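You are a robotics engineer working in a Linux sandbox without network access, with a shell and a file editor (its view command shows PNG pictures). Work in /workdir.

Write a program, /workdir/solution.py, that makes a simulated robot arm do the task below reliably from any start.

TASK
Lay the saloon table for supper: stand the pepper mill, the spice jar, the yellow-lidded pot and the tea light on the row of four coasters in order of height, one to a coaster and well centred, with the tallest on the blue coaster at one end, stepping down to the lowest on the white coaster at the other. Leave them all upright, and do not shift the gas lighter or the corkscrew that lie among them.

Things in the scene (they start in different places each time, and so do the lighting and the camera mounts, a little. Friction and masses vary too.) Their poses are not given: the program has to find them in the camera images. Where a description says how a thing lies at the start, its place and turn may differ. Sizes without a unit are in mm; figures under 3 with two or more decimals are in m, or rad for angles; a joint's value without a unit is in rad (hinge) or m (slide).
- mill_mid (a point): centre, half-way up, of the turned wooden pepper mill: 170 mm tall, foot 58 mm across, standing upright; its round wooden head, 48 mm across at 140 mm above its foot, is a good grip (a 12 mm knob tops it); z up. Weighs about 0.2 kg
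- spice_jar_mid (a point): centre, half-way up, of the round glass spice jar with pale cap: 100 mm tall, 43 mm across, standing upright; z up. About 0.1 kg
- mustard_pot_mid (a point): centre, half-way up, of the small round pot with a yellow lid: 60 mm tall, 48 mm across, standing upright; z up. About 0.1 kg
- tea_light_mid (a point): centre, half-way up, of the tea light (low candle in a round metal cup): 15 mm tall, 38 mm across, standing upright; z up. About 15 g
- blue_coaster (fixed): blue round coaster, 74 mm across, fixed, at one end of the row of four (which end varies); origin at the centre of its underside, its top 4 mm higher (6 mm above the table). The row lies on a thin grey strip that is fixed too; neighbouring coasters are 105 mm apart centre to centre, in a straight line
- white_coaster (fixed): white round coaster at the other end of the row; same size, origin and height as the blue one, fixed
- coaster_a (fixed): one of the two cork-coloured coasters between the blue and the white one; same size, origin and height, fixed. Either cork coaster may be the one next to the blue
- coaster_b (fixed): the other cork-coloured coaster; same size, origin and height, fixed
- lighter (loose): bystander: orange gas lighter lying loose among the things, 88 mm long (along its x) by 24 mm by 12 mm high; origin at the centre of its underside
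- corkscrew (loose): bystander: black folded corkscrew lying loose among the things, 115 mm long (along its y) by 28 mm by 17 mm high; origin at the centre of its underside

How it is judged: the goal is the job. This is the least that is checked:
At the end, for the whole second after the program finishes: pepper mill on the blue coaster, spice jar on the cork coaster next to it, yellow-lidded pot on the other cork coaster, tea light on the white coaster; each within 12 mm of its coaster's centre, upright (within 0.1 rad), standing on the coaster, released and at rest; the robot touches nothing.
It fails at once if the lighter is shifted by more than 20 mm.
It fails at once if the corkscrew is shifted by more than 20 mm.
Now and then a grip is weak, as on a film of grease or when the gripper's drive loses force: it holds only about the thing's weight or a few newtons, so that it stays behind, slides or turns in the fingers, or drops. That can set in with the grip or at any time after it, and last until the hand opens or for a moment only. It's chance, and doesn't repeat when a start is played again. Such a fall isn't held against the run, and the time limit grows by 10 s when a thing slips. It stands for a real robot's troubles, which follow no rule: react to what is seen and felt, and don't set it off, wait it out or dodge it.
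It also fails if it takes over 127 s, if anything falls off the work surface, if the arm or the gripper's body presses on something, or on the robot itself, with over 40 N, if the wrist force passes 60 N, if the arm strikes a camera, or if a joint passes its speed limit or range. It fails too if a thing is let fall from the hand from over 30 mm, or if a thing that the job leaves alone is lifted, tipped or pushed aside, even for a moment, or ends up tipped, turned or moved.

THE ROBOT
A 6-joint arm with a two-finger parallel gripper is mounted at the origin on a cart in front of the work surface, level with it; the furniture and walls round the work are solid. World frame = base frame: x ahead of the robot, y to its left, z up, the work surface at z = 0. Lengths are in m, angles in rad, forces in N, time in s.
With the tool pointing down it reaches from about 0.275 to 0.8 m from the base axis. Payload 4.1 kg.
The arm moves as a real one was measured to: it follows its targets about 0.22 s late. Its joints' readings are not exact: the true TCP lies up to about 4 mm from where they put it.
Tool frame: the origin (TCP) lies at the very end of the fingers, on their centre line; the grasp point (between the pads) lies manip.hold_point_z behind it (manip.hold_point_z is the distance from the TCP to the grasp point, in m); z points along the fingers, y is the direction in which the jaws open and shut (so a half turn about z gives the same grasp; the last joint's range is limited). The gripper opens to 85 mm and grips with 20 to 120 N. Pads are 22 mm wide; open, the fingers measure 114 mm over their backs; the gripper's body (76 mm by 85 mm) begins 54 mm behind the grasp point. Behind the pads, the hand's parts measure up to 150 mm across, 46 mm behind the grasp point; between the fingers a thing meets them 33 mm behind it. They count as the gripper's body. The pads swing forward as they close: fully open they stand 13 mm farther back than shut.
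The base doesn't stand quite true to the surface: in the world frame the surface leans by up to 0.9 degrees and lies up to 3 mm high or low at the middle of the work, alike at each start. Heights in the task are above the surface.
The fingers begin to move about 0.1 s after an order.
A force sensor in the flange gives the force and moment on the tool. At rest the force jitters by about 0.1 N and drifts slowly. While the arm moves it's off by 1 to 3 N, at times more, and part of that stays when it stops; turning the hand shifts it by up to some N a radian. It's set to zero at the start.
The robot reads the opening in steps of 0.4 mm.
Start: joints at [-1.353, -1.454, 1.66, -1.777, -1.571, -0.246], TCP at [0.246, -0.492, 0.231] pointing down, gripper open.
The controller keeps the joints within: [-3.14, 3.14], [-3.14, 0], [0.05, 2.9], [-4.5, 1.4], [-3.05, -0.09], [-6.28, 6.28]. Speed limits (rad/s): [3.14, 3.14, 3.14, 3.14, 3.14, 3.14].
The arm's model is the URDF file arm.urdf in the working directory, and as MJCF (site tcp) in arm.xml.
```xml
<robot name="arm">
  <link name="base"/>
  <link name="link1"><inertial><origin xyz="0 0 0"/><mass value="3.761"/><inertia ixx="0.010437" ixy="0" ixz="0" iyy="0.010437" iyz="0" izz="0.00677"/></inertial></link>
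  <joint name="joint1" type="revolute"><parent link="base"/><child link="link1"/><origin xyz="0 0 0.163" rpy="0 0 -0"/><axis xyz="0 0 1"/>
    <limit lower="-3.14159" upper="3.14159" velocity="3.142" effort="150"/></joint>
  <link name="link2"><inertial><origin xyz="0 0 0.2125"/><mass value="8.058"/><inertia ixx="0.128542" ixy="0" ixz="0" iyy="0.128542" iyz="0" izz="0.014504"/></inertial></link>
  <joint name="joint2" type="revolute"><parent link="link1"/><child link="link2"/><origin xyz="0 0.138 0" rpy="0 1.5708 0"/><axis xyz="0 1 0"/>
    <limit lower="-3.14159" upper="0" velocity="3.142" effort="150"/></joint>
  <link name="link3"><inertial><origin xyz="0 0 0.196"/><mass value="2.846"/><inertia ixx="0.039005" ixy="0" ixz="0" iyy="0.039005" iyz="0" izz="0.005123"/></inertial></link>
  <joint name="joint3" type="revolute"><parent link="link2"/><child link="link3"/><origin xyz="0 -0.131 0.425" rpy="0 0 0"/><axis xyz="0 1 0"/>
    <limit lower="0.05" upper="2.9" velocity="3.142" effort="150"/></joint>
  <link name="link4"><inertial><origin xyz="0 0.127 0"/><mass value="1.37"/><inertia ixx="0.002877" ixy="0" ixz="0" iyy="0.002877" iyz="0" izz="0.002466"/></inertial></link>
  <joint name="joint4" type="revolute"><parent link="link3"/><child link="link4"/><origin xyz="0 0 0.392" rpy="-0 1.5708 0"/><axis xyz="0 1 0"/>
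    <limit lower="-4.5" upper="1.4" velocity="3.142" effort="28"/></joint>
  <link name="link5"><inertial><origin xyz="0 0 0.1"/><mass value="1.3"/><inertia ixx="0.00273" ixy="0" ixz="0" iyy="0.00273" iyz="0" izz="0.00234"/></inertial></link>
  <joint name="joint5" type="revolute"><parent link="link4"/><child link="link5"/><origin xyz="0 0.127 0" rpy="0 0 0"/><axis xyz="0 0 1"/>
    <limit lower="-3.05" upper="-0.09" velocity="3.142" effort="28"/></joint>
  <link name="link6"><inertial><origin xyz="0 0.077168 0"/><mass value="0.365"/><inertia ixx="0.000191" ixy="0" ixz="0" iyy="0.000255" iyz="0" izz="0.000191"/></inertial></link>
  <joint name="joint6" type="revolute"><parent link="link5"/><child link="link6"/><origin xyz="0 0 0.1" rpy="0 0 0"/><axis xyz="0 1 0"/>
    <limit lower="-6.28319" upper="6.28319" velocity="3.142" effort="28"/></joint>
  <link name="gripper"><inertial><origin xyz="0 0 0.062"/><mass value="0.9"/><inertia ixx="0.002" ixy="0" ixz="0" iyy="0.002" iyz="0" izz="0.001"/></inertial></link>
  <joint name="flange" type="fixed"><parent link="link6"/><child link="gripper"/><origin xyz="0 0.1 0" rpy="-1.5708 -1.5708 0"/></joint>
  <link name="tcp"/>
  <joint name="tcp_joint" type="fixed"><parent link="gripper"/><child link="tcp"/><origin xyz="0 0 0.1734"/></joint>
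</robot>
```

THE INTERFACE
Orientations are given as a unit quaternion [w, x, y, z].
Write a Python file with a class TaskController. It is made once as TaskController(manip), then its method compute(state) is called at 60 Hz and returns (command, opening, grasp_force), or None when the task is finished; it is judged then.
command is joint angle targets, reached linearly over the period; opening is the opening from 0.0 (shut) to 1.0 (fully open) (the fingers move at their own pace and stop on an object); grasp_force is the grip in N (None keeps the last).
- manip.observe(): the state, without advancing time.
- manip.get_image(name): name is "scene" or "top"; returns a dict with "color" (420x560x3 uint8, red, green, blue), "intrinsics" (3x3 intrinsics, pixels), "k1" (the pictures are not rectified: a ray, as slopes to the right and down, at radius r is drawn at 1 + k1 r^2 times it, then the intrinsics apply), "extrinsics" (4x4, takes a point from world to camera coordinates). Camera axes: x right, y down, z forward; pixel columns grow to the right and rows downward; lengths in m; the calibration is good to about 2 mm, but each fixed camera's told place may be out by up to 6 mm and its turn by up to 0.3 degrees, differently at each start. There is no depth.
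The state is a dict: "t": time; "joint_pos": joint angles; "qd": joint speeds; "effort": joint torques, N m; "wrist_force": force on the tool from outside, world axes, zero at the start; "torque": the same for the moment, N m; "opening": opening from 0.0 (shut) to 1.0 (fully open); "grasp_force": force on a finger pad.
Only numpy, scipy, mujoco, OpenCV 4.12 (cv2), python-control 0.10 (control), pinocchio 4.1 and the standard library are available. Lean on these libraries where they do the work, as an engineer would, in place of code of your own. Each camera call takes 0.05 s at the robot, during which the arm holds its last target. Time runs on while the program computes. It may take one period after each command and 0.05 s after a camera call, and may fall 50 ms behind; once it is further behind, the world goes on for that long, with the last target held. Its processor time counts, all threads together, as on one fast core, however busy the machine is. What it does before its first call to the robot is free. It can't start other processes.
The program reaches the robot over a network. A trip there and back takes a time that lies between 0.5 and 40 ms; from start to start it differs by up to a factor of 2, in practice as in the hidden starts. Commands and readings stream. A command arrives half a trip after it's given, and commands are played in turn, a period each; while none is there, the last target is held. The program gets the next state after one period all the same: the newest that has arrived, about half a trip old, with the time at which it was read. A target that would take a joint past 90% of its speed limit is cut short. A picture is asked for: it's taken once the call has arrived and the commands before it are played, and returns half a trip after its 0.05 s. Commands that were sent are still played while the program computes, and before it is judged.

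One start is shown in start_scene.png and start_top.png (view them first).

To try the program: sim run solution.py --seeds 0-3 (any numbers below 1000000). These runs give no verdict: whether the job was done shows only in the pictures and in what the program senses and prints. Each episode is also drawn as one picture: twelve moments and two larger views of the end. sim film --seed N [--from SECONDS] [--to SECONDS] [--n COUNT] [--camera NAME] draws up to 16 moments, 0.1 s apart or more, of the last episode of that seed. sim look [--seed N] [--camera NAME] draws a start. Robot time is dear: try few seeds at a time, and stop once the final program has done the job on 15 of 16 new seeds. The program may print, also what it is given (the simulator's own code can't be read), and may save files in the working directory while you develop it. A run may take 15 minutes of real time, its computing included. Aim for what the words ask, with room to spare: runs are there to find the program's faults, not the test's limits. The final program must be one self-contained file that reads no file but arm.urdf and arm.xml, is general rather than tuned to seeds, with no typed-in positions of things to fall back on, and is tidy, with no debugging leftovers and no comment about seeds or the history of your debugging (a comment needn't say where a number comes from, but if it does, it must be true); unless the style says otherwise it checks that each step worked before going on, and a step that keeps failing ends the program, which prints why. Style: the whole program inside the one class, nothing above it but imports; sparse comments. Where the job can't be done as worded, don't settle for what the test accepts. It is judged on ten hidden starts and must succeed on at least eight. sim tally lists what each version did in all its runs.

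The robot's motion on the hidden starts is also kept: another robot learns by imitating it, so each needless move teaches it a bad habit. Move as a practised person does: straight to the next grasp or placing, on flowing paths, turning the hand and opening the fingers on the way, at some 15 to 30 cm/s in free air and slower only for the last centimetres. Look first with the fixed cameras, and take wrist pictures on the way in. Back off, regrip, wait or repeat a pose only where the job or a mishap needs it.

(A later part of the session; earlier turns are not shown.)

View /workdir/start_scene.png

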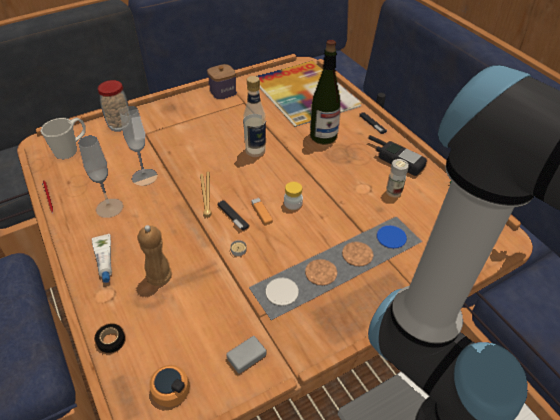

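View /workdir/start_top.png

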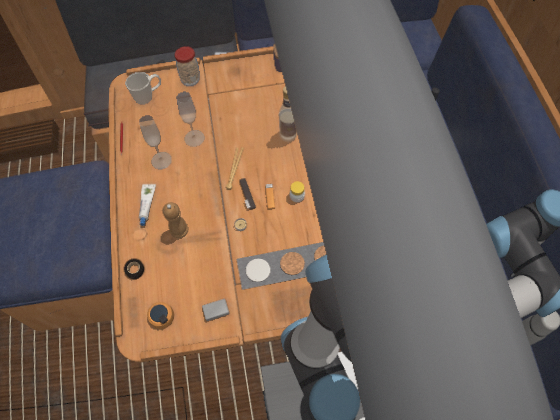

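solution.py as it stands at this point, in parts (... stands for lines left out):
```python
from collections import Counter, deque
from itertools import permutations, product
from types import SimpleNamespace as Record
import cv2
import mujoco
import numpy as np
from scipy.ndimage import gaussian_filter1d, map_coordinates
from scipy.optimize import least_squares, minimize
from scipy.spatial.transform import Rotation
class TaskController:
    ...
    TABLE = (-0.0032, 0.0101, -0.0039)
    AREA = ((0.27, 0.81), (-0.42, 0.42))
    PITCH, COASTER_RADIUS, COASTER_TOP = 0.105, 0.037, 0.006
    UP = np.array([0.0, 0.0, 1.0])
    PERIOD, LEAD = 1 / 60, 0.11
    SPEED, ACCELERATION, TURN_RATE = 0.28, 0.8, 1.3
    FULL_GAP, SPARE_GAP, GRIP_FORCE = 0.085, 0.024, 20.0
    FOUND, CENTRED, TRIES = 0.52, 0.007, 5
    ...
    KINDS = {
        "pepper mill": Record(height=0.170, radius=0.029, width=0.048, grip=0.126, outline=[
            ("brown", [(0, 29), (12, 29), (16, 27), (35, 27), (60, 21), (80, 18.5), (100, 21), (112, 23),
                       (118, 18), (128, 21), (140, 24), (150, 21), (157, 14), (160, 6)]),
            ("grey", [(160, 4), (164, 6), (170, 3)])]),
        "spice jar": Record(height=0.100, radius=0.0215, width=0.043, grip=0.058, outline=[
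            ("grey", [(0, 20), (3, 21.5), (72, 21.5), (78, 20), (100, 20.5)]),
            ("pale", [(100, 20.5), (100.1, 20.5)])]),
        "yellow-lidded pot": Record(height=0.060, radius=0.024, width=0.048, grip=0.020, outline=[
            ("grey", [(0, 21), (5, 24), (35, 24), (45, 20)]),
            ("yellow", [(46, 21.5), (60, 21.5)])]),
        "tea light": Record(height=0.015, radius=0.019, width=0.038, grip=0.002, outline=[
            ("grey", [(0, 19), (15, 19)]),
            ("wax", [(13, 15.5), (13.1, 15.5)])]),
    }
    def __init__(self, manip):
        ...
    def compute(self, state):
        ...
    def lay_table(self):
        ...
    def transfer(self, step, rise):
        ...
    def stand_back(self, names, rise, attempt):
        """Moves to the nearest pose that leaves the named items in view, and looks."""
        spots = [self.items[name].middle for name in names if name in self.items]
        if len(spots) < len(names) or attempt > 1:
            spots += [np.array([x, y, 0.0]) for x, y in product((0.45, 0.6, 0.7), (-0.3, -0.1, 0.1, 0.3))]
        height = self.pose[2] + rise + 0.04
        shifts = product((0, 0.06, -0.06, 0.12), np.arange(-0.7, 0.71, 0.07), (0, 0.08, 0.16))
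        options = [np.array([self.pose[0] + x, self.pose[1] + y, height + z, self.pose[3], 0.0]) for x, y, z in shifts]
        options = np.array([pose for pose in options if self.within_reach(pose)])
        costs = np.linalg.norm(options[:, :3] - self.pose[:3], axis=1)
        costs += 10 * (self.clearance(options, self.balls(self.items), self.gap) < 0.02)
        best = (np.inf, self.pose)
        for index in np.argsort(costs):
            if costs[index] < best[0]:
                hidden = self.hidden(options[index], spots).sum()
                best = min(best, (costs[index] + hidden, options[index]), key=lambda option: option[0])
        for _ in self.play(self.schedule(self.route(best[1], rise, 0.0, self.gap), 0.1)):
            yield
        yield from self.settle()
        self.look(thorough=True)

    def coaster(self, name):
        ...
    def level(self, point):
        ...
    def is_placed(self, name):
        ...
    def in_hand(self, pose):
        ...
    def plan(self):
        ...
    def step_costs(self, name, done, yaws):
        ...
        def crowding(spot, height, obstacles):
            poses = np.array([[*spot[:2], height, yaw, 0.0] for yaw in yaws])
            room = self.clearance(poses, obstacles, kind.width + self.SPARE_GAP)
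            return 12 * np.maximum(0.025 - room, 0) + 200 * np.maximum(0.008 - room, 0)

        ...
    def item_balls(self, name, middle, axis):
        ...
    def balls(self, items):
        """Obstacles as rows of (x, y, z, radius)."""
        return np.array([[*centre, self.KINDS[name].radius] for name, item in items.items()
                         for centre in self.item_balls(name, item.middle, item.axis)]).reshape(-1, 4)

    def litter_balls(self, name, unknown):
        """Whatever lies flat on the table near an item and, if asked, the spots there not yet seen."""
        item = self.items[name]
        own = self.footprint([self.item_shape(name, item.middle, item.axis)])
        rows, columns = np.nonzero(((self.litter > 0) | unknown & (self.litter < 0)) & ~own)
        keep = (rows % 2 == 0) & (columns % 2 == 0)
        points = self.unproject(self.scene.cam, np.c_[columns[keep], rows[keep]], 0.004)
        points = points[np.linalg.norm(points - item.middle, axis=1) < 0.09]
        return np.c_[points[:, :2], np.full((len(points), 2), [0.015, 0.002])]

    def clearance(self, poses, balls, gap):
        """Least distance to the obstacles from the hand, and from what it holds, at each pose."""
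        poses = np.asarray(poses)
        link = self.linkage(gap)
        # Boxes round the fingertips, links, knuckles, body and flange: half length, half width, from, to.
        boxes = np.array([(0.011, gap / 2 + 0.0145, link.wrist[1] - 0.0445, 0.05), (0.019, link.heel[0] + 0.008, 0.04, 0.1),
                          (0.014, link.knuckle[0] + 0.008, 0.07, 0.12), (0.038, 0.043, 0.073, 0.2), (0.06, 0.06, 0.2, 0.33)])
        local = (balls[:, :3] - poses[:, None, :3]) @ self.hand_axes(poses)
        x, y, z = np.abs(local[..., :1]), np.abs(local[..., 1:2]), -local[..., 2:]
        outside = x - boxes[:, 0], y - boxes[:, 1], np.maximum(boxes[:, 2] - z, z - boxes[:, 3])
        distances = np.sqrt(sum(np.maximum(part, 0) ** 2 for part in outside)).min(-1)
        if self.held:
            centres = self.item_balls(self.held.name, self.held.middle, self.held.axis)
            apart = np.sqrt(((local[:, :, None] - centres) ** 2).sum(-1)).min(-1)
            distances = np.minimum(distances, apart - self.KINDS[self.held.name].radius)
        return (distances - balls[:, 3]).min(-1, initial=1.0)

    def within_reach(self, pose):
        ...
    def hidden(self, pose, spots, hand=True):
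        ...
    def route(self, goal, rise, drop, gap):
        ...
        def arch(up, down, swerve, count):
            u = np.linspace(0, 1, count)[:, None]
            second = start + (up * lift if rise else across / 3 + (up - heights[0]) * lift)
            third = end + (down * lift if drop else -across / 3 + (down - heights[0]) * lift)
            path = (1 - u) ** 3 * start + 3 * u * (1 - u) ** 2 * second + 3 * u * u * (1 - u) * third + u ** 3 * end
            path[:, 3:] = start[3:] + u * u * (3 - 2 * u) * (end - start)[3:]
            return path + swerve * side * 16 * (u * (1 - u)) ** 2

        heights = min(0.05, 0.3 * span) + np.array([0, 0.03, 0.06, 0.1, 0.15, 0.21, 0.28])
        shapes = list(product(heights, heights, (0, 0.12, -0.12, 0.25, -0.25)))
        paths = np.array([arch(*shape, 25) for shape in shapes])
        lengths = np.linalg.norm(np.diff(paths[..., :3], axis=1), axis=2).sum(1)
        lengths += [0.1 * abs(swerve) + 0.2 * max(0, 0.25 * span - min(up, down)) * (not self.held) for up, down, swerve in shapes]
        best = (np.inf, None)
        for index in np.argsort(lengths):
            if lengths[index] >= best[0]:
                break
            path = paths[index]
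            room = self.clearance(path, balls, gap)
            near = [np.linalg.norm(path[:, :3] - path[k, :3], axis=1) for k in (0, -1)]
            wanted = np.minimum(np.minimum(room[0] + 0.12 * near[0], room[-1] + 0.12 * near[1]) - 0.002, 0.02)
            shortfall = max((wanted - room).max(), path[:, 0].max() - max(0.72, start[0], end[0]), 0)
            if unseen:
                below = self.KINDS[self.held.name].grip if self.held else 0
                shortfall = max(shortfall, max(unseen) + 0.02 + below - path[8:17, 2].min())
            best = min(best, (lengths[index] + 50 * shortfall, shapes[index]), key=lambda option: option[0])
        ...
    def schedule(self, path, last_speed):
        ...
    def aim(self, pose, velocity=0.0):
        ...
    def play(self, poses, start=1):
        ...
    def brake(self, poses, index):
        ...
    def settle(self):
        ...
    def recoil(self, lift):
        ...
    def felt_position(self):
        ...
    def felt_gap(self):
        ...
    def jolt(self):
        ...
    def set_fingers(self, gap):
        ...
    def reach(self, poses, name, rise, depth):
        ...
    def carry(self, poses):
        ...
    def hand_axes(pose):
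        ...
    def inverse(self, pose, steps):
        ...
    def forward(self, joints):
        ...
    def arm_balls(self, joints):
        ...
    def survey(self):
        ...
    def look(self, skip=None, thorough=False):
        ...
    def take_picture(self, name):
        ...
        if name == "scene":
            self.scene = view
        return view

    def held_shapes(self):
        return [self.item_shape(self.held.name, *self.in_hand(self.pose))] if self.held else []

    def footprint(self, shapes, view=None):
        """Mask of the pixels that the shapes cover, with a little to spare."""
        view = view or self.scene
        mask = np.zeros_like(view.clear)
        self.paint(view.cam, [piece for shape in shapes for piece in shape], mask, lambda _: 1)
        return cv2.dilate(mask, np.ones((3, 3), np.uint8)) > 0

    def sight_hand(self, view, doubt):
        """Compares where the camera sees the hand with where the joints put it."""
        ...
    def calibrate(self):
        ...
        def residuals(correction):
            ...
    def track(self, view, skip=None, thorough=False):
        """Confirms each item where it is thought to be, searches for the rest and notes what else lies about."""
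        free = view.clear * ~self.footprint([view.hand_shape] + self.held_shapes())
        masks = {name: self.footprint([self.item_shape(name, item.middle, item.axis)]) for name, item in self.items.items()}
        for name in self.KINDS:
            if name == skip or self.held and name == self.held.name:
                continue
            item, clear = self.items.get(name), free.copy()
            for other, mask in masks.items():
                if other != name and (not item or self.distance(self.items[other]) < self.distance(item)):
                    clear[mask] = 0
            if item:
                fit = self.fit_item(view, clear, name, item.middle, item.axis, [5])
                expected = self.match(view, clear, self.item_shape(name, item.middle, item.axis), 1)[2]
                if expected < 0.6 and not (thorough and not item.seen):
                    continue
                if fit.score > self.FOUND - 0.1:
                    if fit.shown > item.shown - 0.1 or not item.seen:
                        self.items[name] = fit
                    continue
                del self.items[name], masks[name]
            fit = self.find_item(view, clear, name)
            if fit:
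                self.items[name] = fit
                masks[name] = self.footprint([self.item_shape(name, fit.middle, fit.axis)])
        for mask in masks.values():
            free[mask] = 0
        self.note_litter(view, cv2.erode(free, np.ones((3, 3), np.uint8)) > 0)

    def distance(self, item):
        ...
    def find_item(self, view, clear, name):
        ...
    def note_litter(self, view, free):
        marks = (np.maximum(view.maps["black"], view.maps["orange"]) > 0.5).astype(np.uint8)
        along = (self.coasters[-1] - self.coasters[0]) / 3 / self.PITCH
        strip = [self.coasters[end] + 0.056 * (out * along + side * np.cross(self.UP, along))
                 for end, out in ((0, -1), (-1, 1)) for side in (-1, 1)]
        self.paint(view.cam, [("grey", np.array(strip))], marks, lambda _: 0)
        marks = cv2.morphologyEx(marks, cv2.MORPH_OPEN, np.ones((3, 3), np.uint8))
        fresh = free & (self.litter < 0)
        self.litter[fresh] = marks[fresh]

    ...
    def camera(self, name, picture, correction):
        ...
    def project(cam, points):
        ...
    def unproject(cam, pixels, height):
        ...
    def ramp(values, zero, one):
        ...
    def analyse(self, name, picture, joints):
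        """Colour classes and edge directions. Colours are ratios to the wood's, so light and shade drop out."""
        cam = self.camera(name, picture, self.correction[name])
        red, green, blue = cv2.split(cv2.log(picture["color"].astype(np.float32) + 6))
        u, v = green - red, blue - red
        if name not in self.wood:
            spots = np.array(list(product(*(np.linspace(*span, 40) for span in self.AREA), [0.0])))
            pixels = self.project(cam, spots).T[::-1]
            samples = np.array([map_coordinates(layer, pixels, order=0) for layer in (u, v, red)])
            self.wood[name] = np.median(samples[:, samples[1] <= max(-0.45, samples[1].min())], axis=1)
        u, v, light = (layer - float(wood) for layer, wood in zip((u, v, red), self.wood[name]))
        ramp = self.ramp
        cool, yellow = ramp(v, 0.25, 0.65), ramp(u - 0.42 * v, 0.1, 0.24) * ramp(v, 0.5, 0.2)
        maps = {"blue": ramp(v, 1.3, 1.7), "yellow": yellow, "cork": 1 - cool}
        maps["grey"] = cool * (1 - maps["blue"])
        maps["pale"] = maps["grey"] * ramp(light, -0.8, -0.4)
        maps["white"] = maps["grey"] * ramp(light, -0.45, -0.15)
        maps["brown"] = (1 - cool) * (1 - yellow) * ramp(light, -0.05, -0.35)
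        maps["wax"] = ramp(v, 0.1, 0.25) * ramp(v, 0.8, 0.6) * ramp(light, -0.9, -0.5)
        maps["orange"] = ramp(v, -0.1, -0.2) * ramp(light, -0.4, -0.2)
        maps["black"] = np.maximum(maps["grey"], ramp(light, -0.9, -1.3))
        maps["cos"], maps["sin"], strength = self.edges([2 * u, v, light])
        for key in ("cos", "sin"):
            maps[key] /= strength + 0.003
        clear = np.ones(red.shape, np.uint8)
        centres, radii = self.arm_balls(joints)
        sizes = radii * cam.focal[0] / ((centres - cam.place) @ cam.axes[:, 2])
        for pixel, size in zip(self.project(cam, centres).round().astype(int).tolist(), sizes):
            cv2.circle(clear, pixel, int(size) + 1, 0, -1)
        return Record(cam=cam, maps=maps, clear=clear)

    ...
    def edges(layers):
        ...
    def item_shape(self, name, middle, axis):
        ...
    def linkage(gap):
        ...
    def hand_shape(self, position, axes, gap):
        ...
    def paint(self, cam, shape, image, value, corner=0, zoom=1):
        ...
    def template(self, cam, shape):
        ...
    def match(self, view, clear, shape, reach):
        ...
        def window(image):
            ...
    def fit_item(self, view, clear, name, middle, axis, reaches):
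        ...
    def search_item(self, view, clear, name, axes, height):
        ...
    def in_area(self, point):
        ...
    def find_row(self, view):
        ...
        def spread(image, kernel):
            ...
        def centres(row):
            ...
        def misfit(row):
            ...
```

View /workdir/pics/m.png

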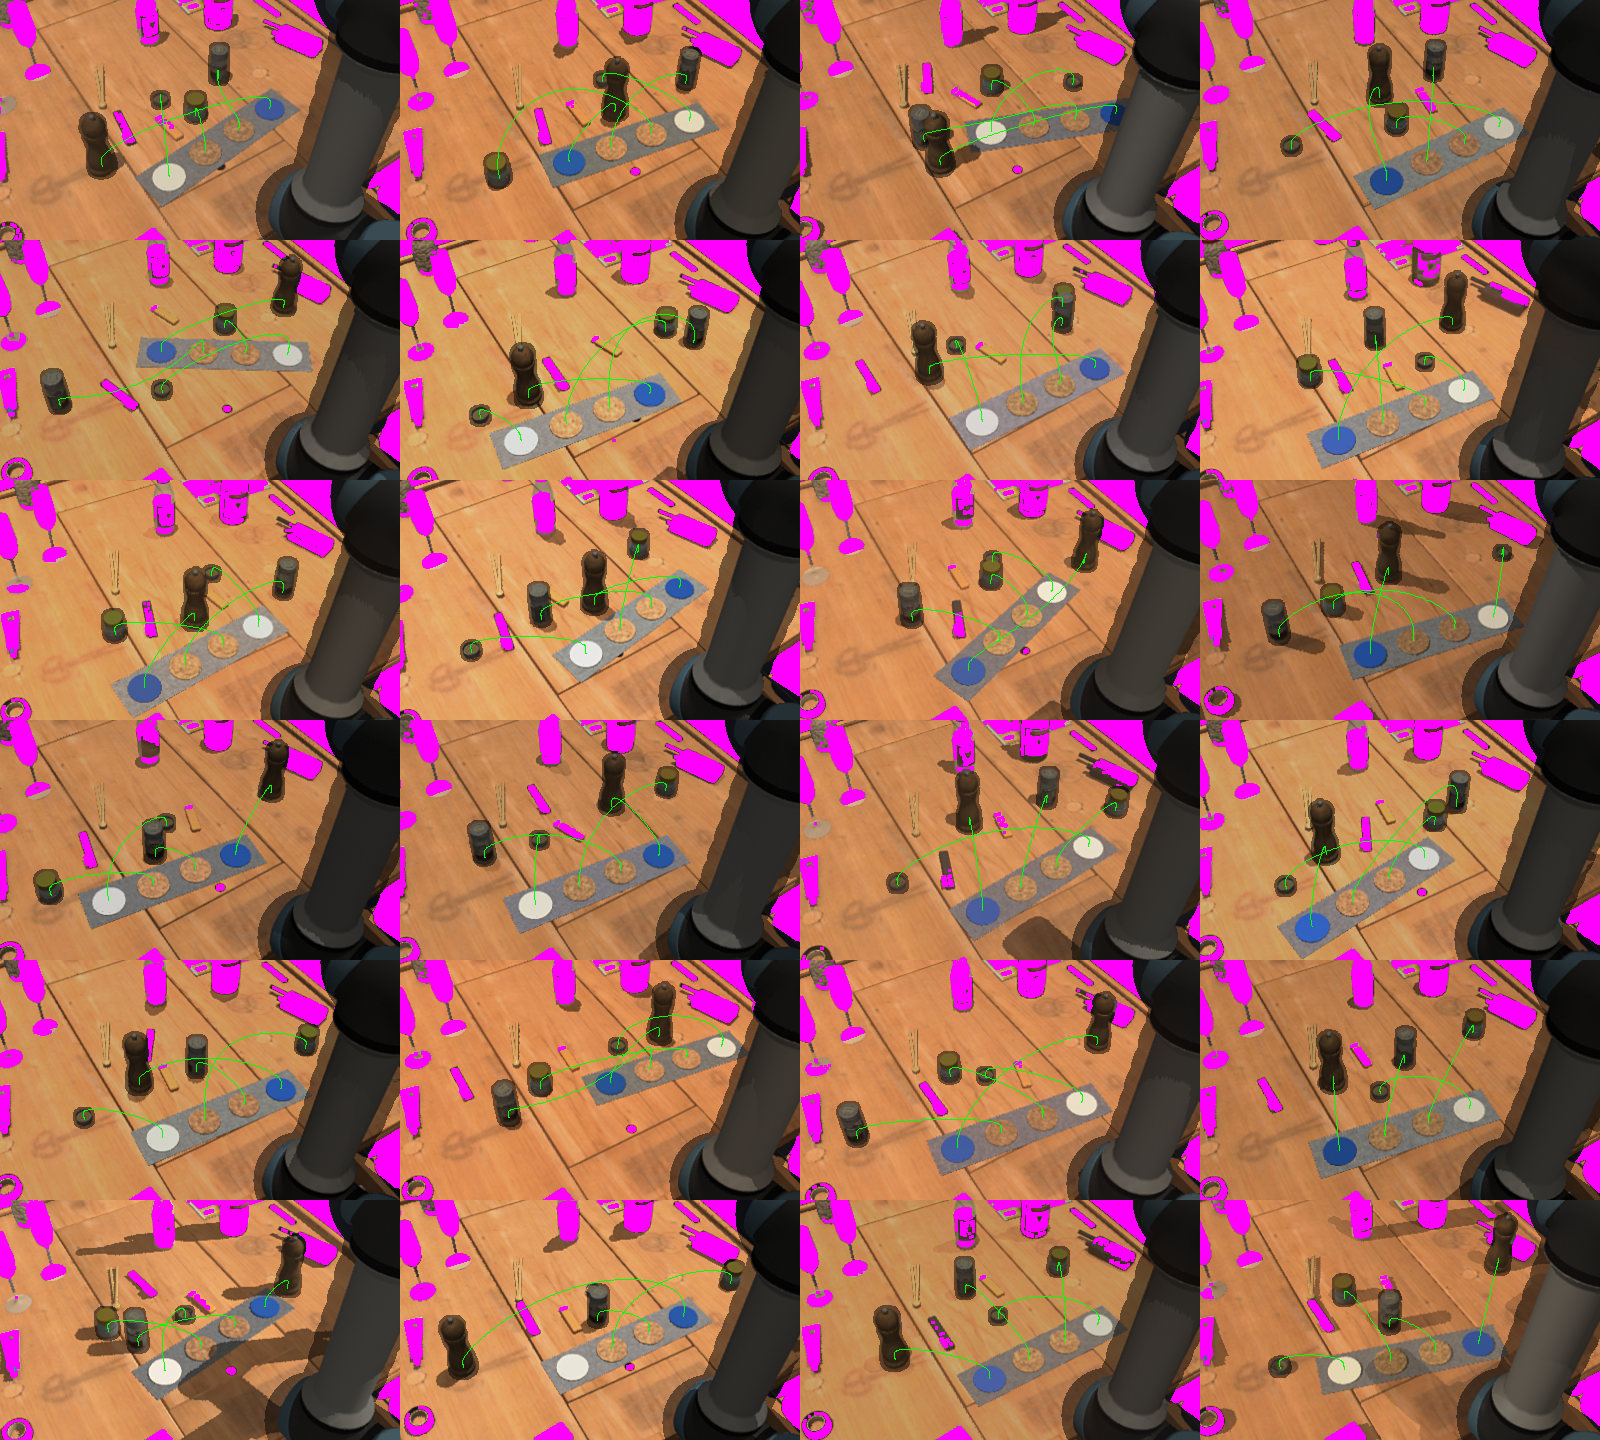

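```bash
cd /workdir; python3 - <<'E'
s=open('solution.py').read()
def rep(a,b):
    global s
    assert a in s,a
    s=s.replace(a,b)
rep('''        maps["orange"] = ramp(v, -0.1, -0.2) * ramp(light, -0.4, -0.2)
''','''        maps["odd"] = np.maximum(ramp(v, 0.1, 0.35), ramp(u - 0.6 * v, 0.02, 0.08))
''')
rep('''(np.maximum(view.maps["black"], view.maps["orange"]) > 0.5)''','''(cv2.blur(view.maps["odd"], (3, 3)) > 0.5)''')
rep('''        self.note_litter(view, cv2.erode(free, np.ones((3, 3), np.uint8)) > 0)''','''        self.note_litter(view, free > 0)''')
rep("cv2.dilate(mask, np.ones((3, 3), np.uint8)) > 0","cv2.dilate(mask, np.ones((2 * spare + 1,) * 2, np.uint8)) > 0")
rep('''    def footprint(self, shapes, view=None):
        """Mask of the pixels that the shapes cover, with a little to spare."""
        view = view or self.scene
''','''    def footprint(self, shapes, spare=1):
        """Mask of the pixels that the shapes cover, with some to spare."""
        view = self.scene
''')
rep("item.middle, item.axis)])\n        rows","item.middle, item.axis)], 3)\n        rows")
rep("return (distances - balls[:, 3]).min(-1, initial=1.0)","return distances - balls[:, 3]")
rep('"""Least distance to the obstacles from the hand, and from what it holds, at each pose."""','"""Distance from the hand, and what it holds, at each pose (rows) to each obstacle (columns)."""')
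rep("self.gap) < 0.02)","self.gap) < 0.02).any(1)")
rep("room = self.clearance(poses, obstacles, kind.width + self.SPARE_GAP)","room = self.clearance(poses, obstacles, kind.width + self.SPARE_GAP).min(1, initial=1)")
rep('''            near = [np.linalg.norm(path[:, :3] - path[k, :3], axis=1) for k in (0, -1)]
            wanted = np.minimum(np.minimum(room[0] + 0.12 * near[0], room[-1] + 0.12 * near[1]) - 0.002, 0.02)
            shortfall = max((wanted - room).max(), path[:, 0].max() - max(0.72, start[0], end[0]), 0)
''','''            eased = [room[k] + 0.2 * np.linalg.norm(path[:, :3] - path[k, :3], axis=1)[:, None] for k in (0, -1)]
            shortfall = (np.minimum(np.minimum(*eased) - 0.003, 0.02) - room).max(1, initial=0).sum()
            shortfall += max(path[:, 0].max() - max(0.72, start[0], end[0]), 0)
''')
rep("shortfall = max(shortfall, max(unseen) + 0.02 + below - path[8:17, 2].min())","shortfall += max(max(unseen) + 0.02 + below - path[8:17, 2].min(), 0)")
rep("50 * shortfall","30 * shortfall")
open('solution.py','w').write(s)
E
python3 dev/dry.py | cut -c1-180
```

View /workdir/pics/m.png

```text
000 0.36 0.010 yel y-1.1/-1.1 T3.1/1.8 c35/44 h50 | pep y-1.1/-1.1 T2.2/2.9 c-24/19 h83 | spi y-1.1/-1.1 T2.0/2.0 c-29/28 h60 | tea y-1.2/-1.2 T2.0/2.2 c-22/33 h61
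001 0.35 0.010 pep y-1.1/-1.1 T3.1/2.0 c126/63 h60 | yel y-1.1/-1.1 T2.0/3.0 c-29/21 h132 | spi y-1.2/-1.2 T2.0/2.4 c-24/28 h61 | tea y-2.3/-2.3 T2.3/2.2 c-22/30 h61
002 0.34 0.010 pep y-1.1/-1.1 T3.5/2.9 c32/29 h61 | tea y-1.1/-1.1 T2.0/2.3 c-29/47 h61 | yel y-1.1/-1.1 T1.7/1.9 c-14/55 h60 | spi y-1.5/-1.5 T2.3/2.8 c-24/21 h103
003 0.34 0.010 pep y-1.1/-1.1 T3.4/2.4 c82/23 h83 | tea y-1.1/-1.1 T2.2/3.2 c-29/21 h101 | spi y-1.1/-1.1 T2.0/2.4 c-15/28 h61 | yel y-1.1/-1.1 T1.8/1.9 c-22/27 h60
004 0.34 0.012 yel y-1.1/-1.1 T3.0/1.7 c65/92 h47 | pep y-1.1/-1.1 T2.1/2.6 c-24/51 h61 | spi y-1.6/-1.6 T2.4/3.0 c-29/24 h103 | tea y-1.6/-1.6 T1.9/2.6 c-22/20 h103
005 0.34 0.011 pep y-1.1/-1.1 T3.8/2.3 c140/72 h61 | spi y-1.9/-1.9 T2.3/2.7 c-29/20 h110 | yel y-1.9/-1.9 T2.5/2.8 c-22/21 h72 | tea y-1.9/-1.9 T1.9/1.7 c-24/46 h49
006 0.35 0.011 tea y-1.6/-1.6 T3.5/2.2 c27/27 h61 | pep y-1.6/-1.6 T2.1/2.8 c-14/106 h61 | spi y-1.4/-1.4 T2.0/2.1 c-29/24 h61 | yel y-1.4/-1.4 T2.4/2.6 c-22/23 h61
007 0.35 0.010 tea y-1.1/-1.1 T2.8/1.8 c54/56 h51 | pep y-1.1/-1.1 T2.1/3.0 c-14/73 h61 | yel y-1.1/-1.1 T2.1/2.3 c-29/62 h61 | spi y-1.2/-1.2 T2.2/2.2 c-24/29 h61
008 0.35 0.010 pep y-1.1/-1.1 T3.2/2.1 c133/92 h61 | yel y-1.1/-1.1 T2.1/2.2 c-29/58 h61 | spi y-1.1/-1.1 T2.1/2.7 c-24/21 h112 | tea y-1.8/-1.8 T2.4/2.1 c-22/44 h61
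009 0.34 0.010 pep y-1.1/-1.1 T3.0/2.1 c88/85 h61 | yel y-1.1/-1.1 T2.1/2.4 c-29/26 h61 | tea y-1.1/-1.1 T2.4/2.2 c-24/42 h61 | spi y-1.1/-1.1 T1.8/2.3 c-15/20 h73
010 0.36 0.010 yel y-1.1/-1.1 T3.2/1.8 c43/38 h55 | pep y-1.1/-1.1 T2.3/3.1 c-24/22 h94 | spi y-1.1/-1.1 T2.1/2.1 c-29/27 h61 | tea y-0.8/-0.8 T2.2/2.0 c-22/42 h60
011 0.35 0.010 pep y-1.1/-1.1 T3.3/2.2 c160/63 h61 | spi y-1.2/-1.2 T2.1/2.7 c-29/21 h125 | yel y-1.2/-1.2 T2.1/2.4 c-22/32 h61 | tea y-1.2/-1.2 T2.2/2.2 c-24/38 h61
012 0.35 0.010 spi y-1.1/-1.1 T3.4/1.7 c85/63 h47 | pep y-1.1/-1.1 T2.5/2.2 c-22/54 h61 | yel y-1.1/-1.1 T2.9/2.1 c-29/30 h61 | tea y-1.6/-1.6 T1.9/2.3 c-24/36 h61
013 0.38 0.010 pep y-1.1/-1.1 T3.0/2.0 c129/106 h61 | yel y-1.1/-1.1 T2.2/2.8 c-29/48 h61 | tea y-1.1/-1.1 T1.8/2.0 c-24/36 h60 | spi y-1.2/-1.2 T1.9/2.5 c-15/29 h61
014 0.36 0.010 pep y-1.1/-1.1 T3.5/2.3 c140/146 h61 | tea y-1.1/-1.1 T2.2/3.0 c-29/30 h61 | yel y-1.1/-1.1 T1.7/2.3 c-14/28 h72 | spi y-1.1/-1.1 T2.1/2.4 c-24/21 h61
015 0.36 0.010 pep y-1.1/-1.1 T3.7/2.1 c157/52 h61 | tea y-1.1/-1.1 T2.0/2.5 c-29/32 h61 | yel y-1.1/-1.1 T1.6/2.1 c-14/25 h61 | spi y-1.1/-1.1 T2.4/2.9 c-24/23 h86
016 0.35 0.010 spi y-1.1/-1.1 T3.1/1.9 c62/62 h58 | yel y-1.1/-1.1 T2.2/2.8 c-22/19 h73 | tea y-1.1/-1.1 T2.1/2.0 c-24/36 h60 | pep y-1.1/-1.1 T2.0/2.6 c-14/32 h61
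017 0.37 0.012 yel y-1.1/-0.5 T3.7/2.7 c52/26 h61 | pep y-0.5/-0.5 T1.8/2.1 c-24/39 h61 | spi y-1.2/-1.2 T2.4/3.1 c-29/19 h151 | tea y-0.8/-0.8 T1.8/2.3 c-22/28 h61
018 0.37 0.010 tea y-1.8/-1.8 T3.2/2.2 c27/27 h61 | pep y-1.8/-1.8 T2.1/3.0 c-14/73 h61 | spi y-1.8/-1.8 T2.2/2.7 c-29/20 h86 | yel y-1.8/-1.8 T2.1/2.2 c-22/22 h61
019 0.36 0.010 spi y-1.1/-1.1 T3.1/2.2 c104/32 h61 | pep y-1.1/-1.1 T2.1/2.0 c-22/52 h60 | tea y-1.1/-1.1 T2.1/2.1 c-29/50 h61 | yel y-1.1/-1.1 T2.1/2.5 c-14/30 h61
020 0.36 0.010 spi y-1.8/-1.8 T3.7/2.2 c28/32 h61 | pep y-1.8/-1.8 T2.1/1.7 c-22/54 h45 | tea y-1.6/-1.6 T2.1/2.0 c-29/46 h60 | yel y-1.6/-1.6 T1.8/2.1 c-14/43 h61
021 0.31 0.010 spi y-1.1/-1.1 T3.2/1.8 c188/239 h52 | yel y-1.1/-1.1 T2.4/3.1 c-22/20 h152 | pep y-1.1/-1.1 T2.6/3.5 c-24/19 h125
022 0.36 0.010 tea y-1.1/-1.1 T3.0/2.2 c31/33 h61 | yel y-1.1/-1.1 T1.9/2.2 c-14/59 h61 | spi y-1.1/-1.1 T2.4/2.3 c-24/59 h61 | pep y-1.1/-1.1 T2.4/2.1 c-22/54 h61
023 0.37 0.010 spi y-1.1/-1.1 T3.2/1.8 c68/78 h52 | pep y-1.1/-1.1 T2.6/2.3 c-22/54 h61 | yel y-1.1/-1.1 T2.6/2.1 c-29/27 h61 | tea y-1.1/-1.1 T2.0/1.8 c-24/31 h55
```

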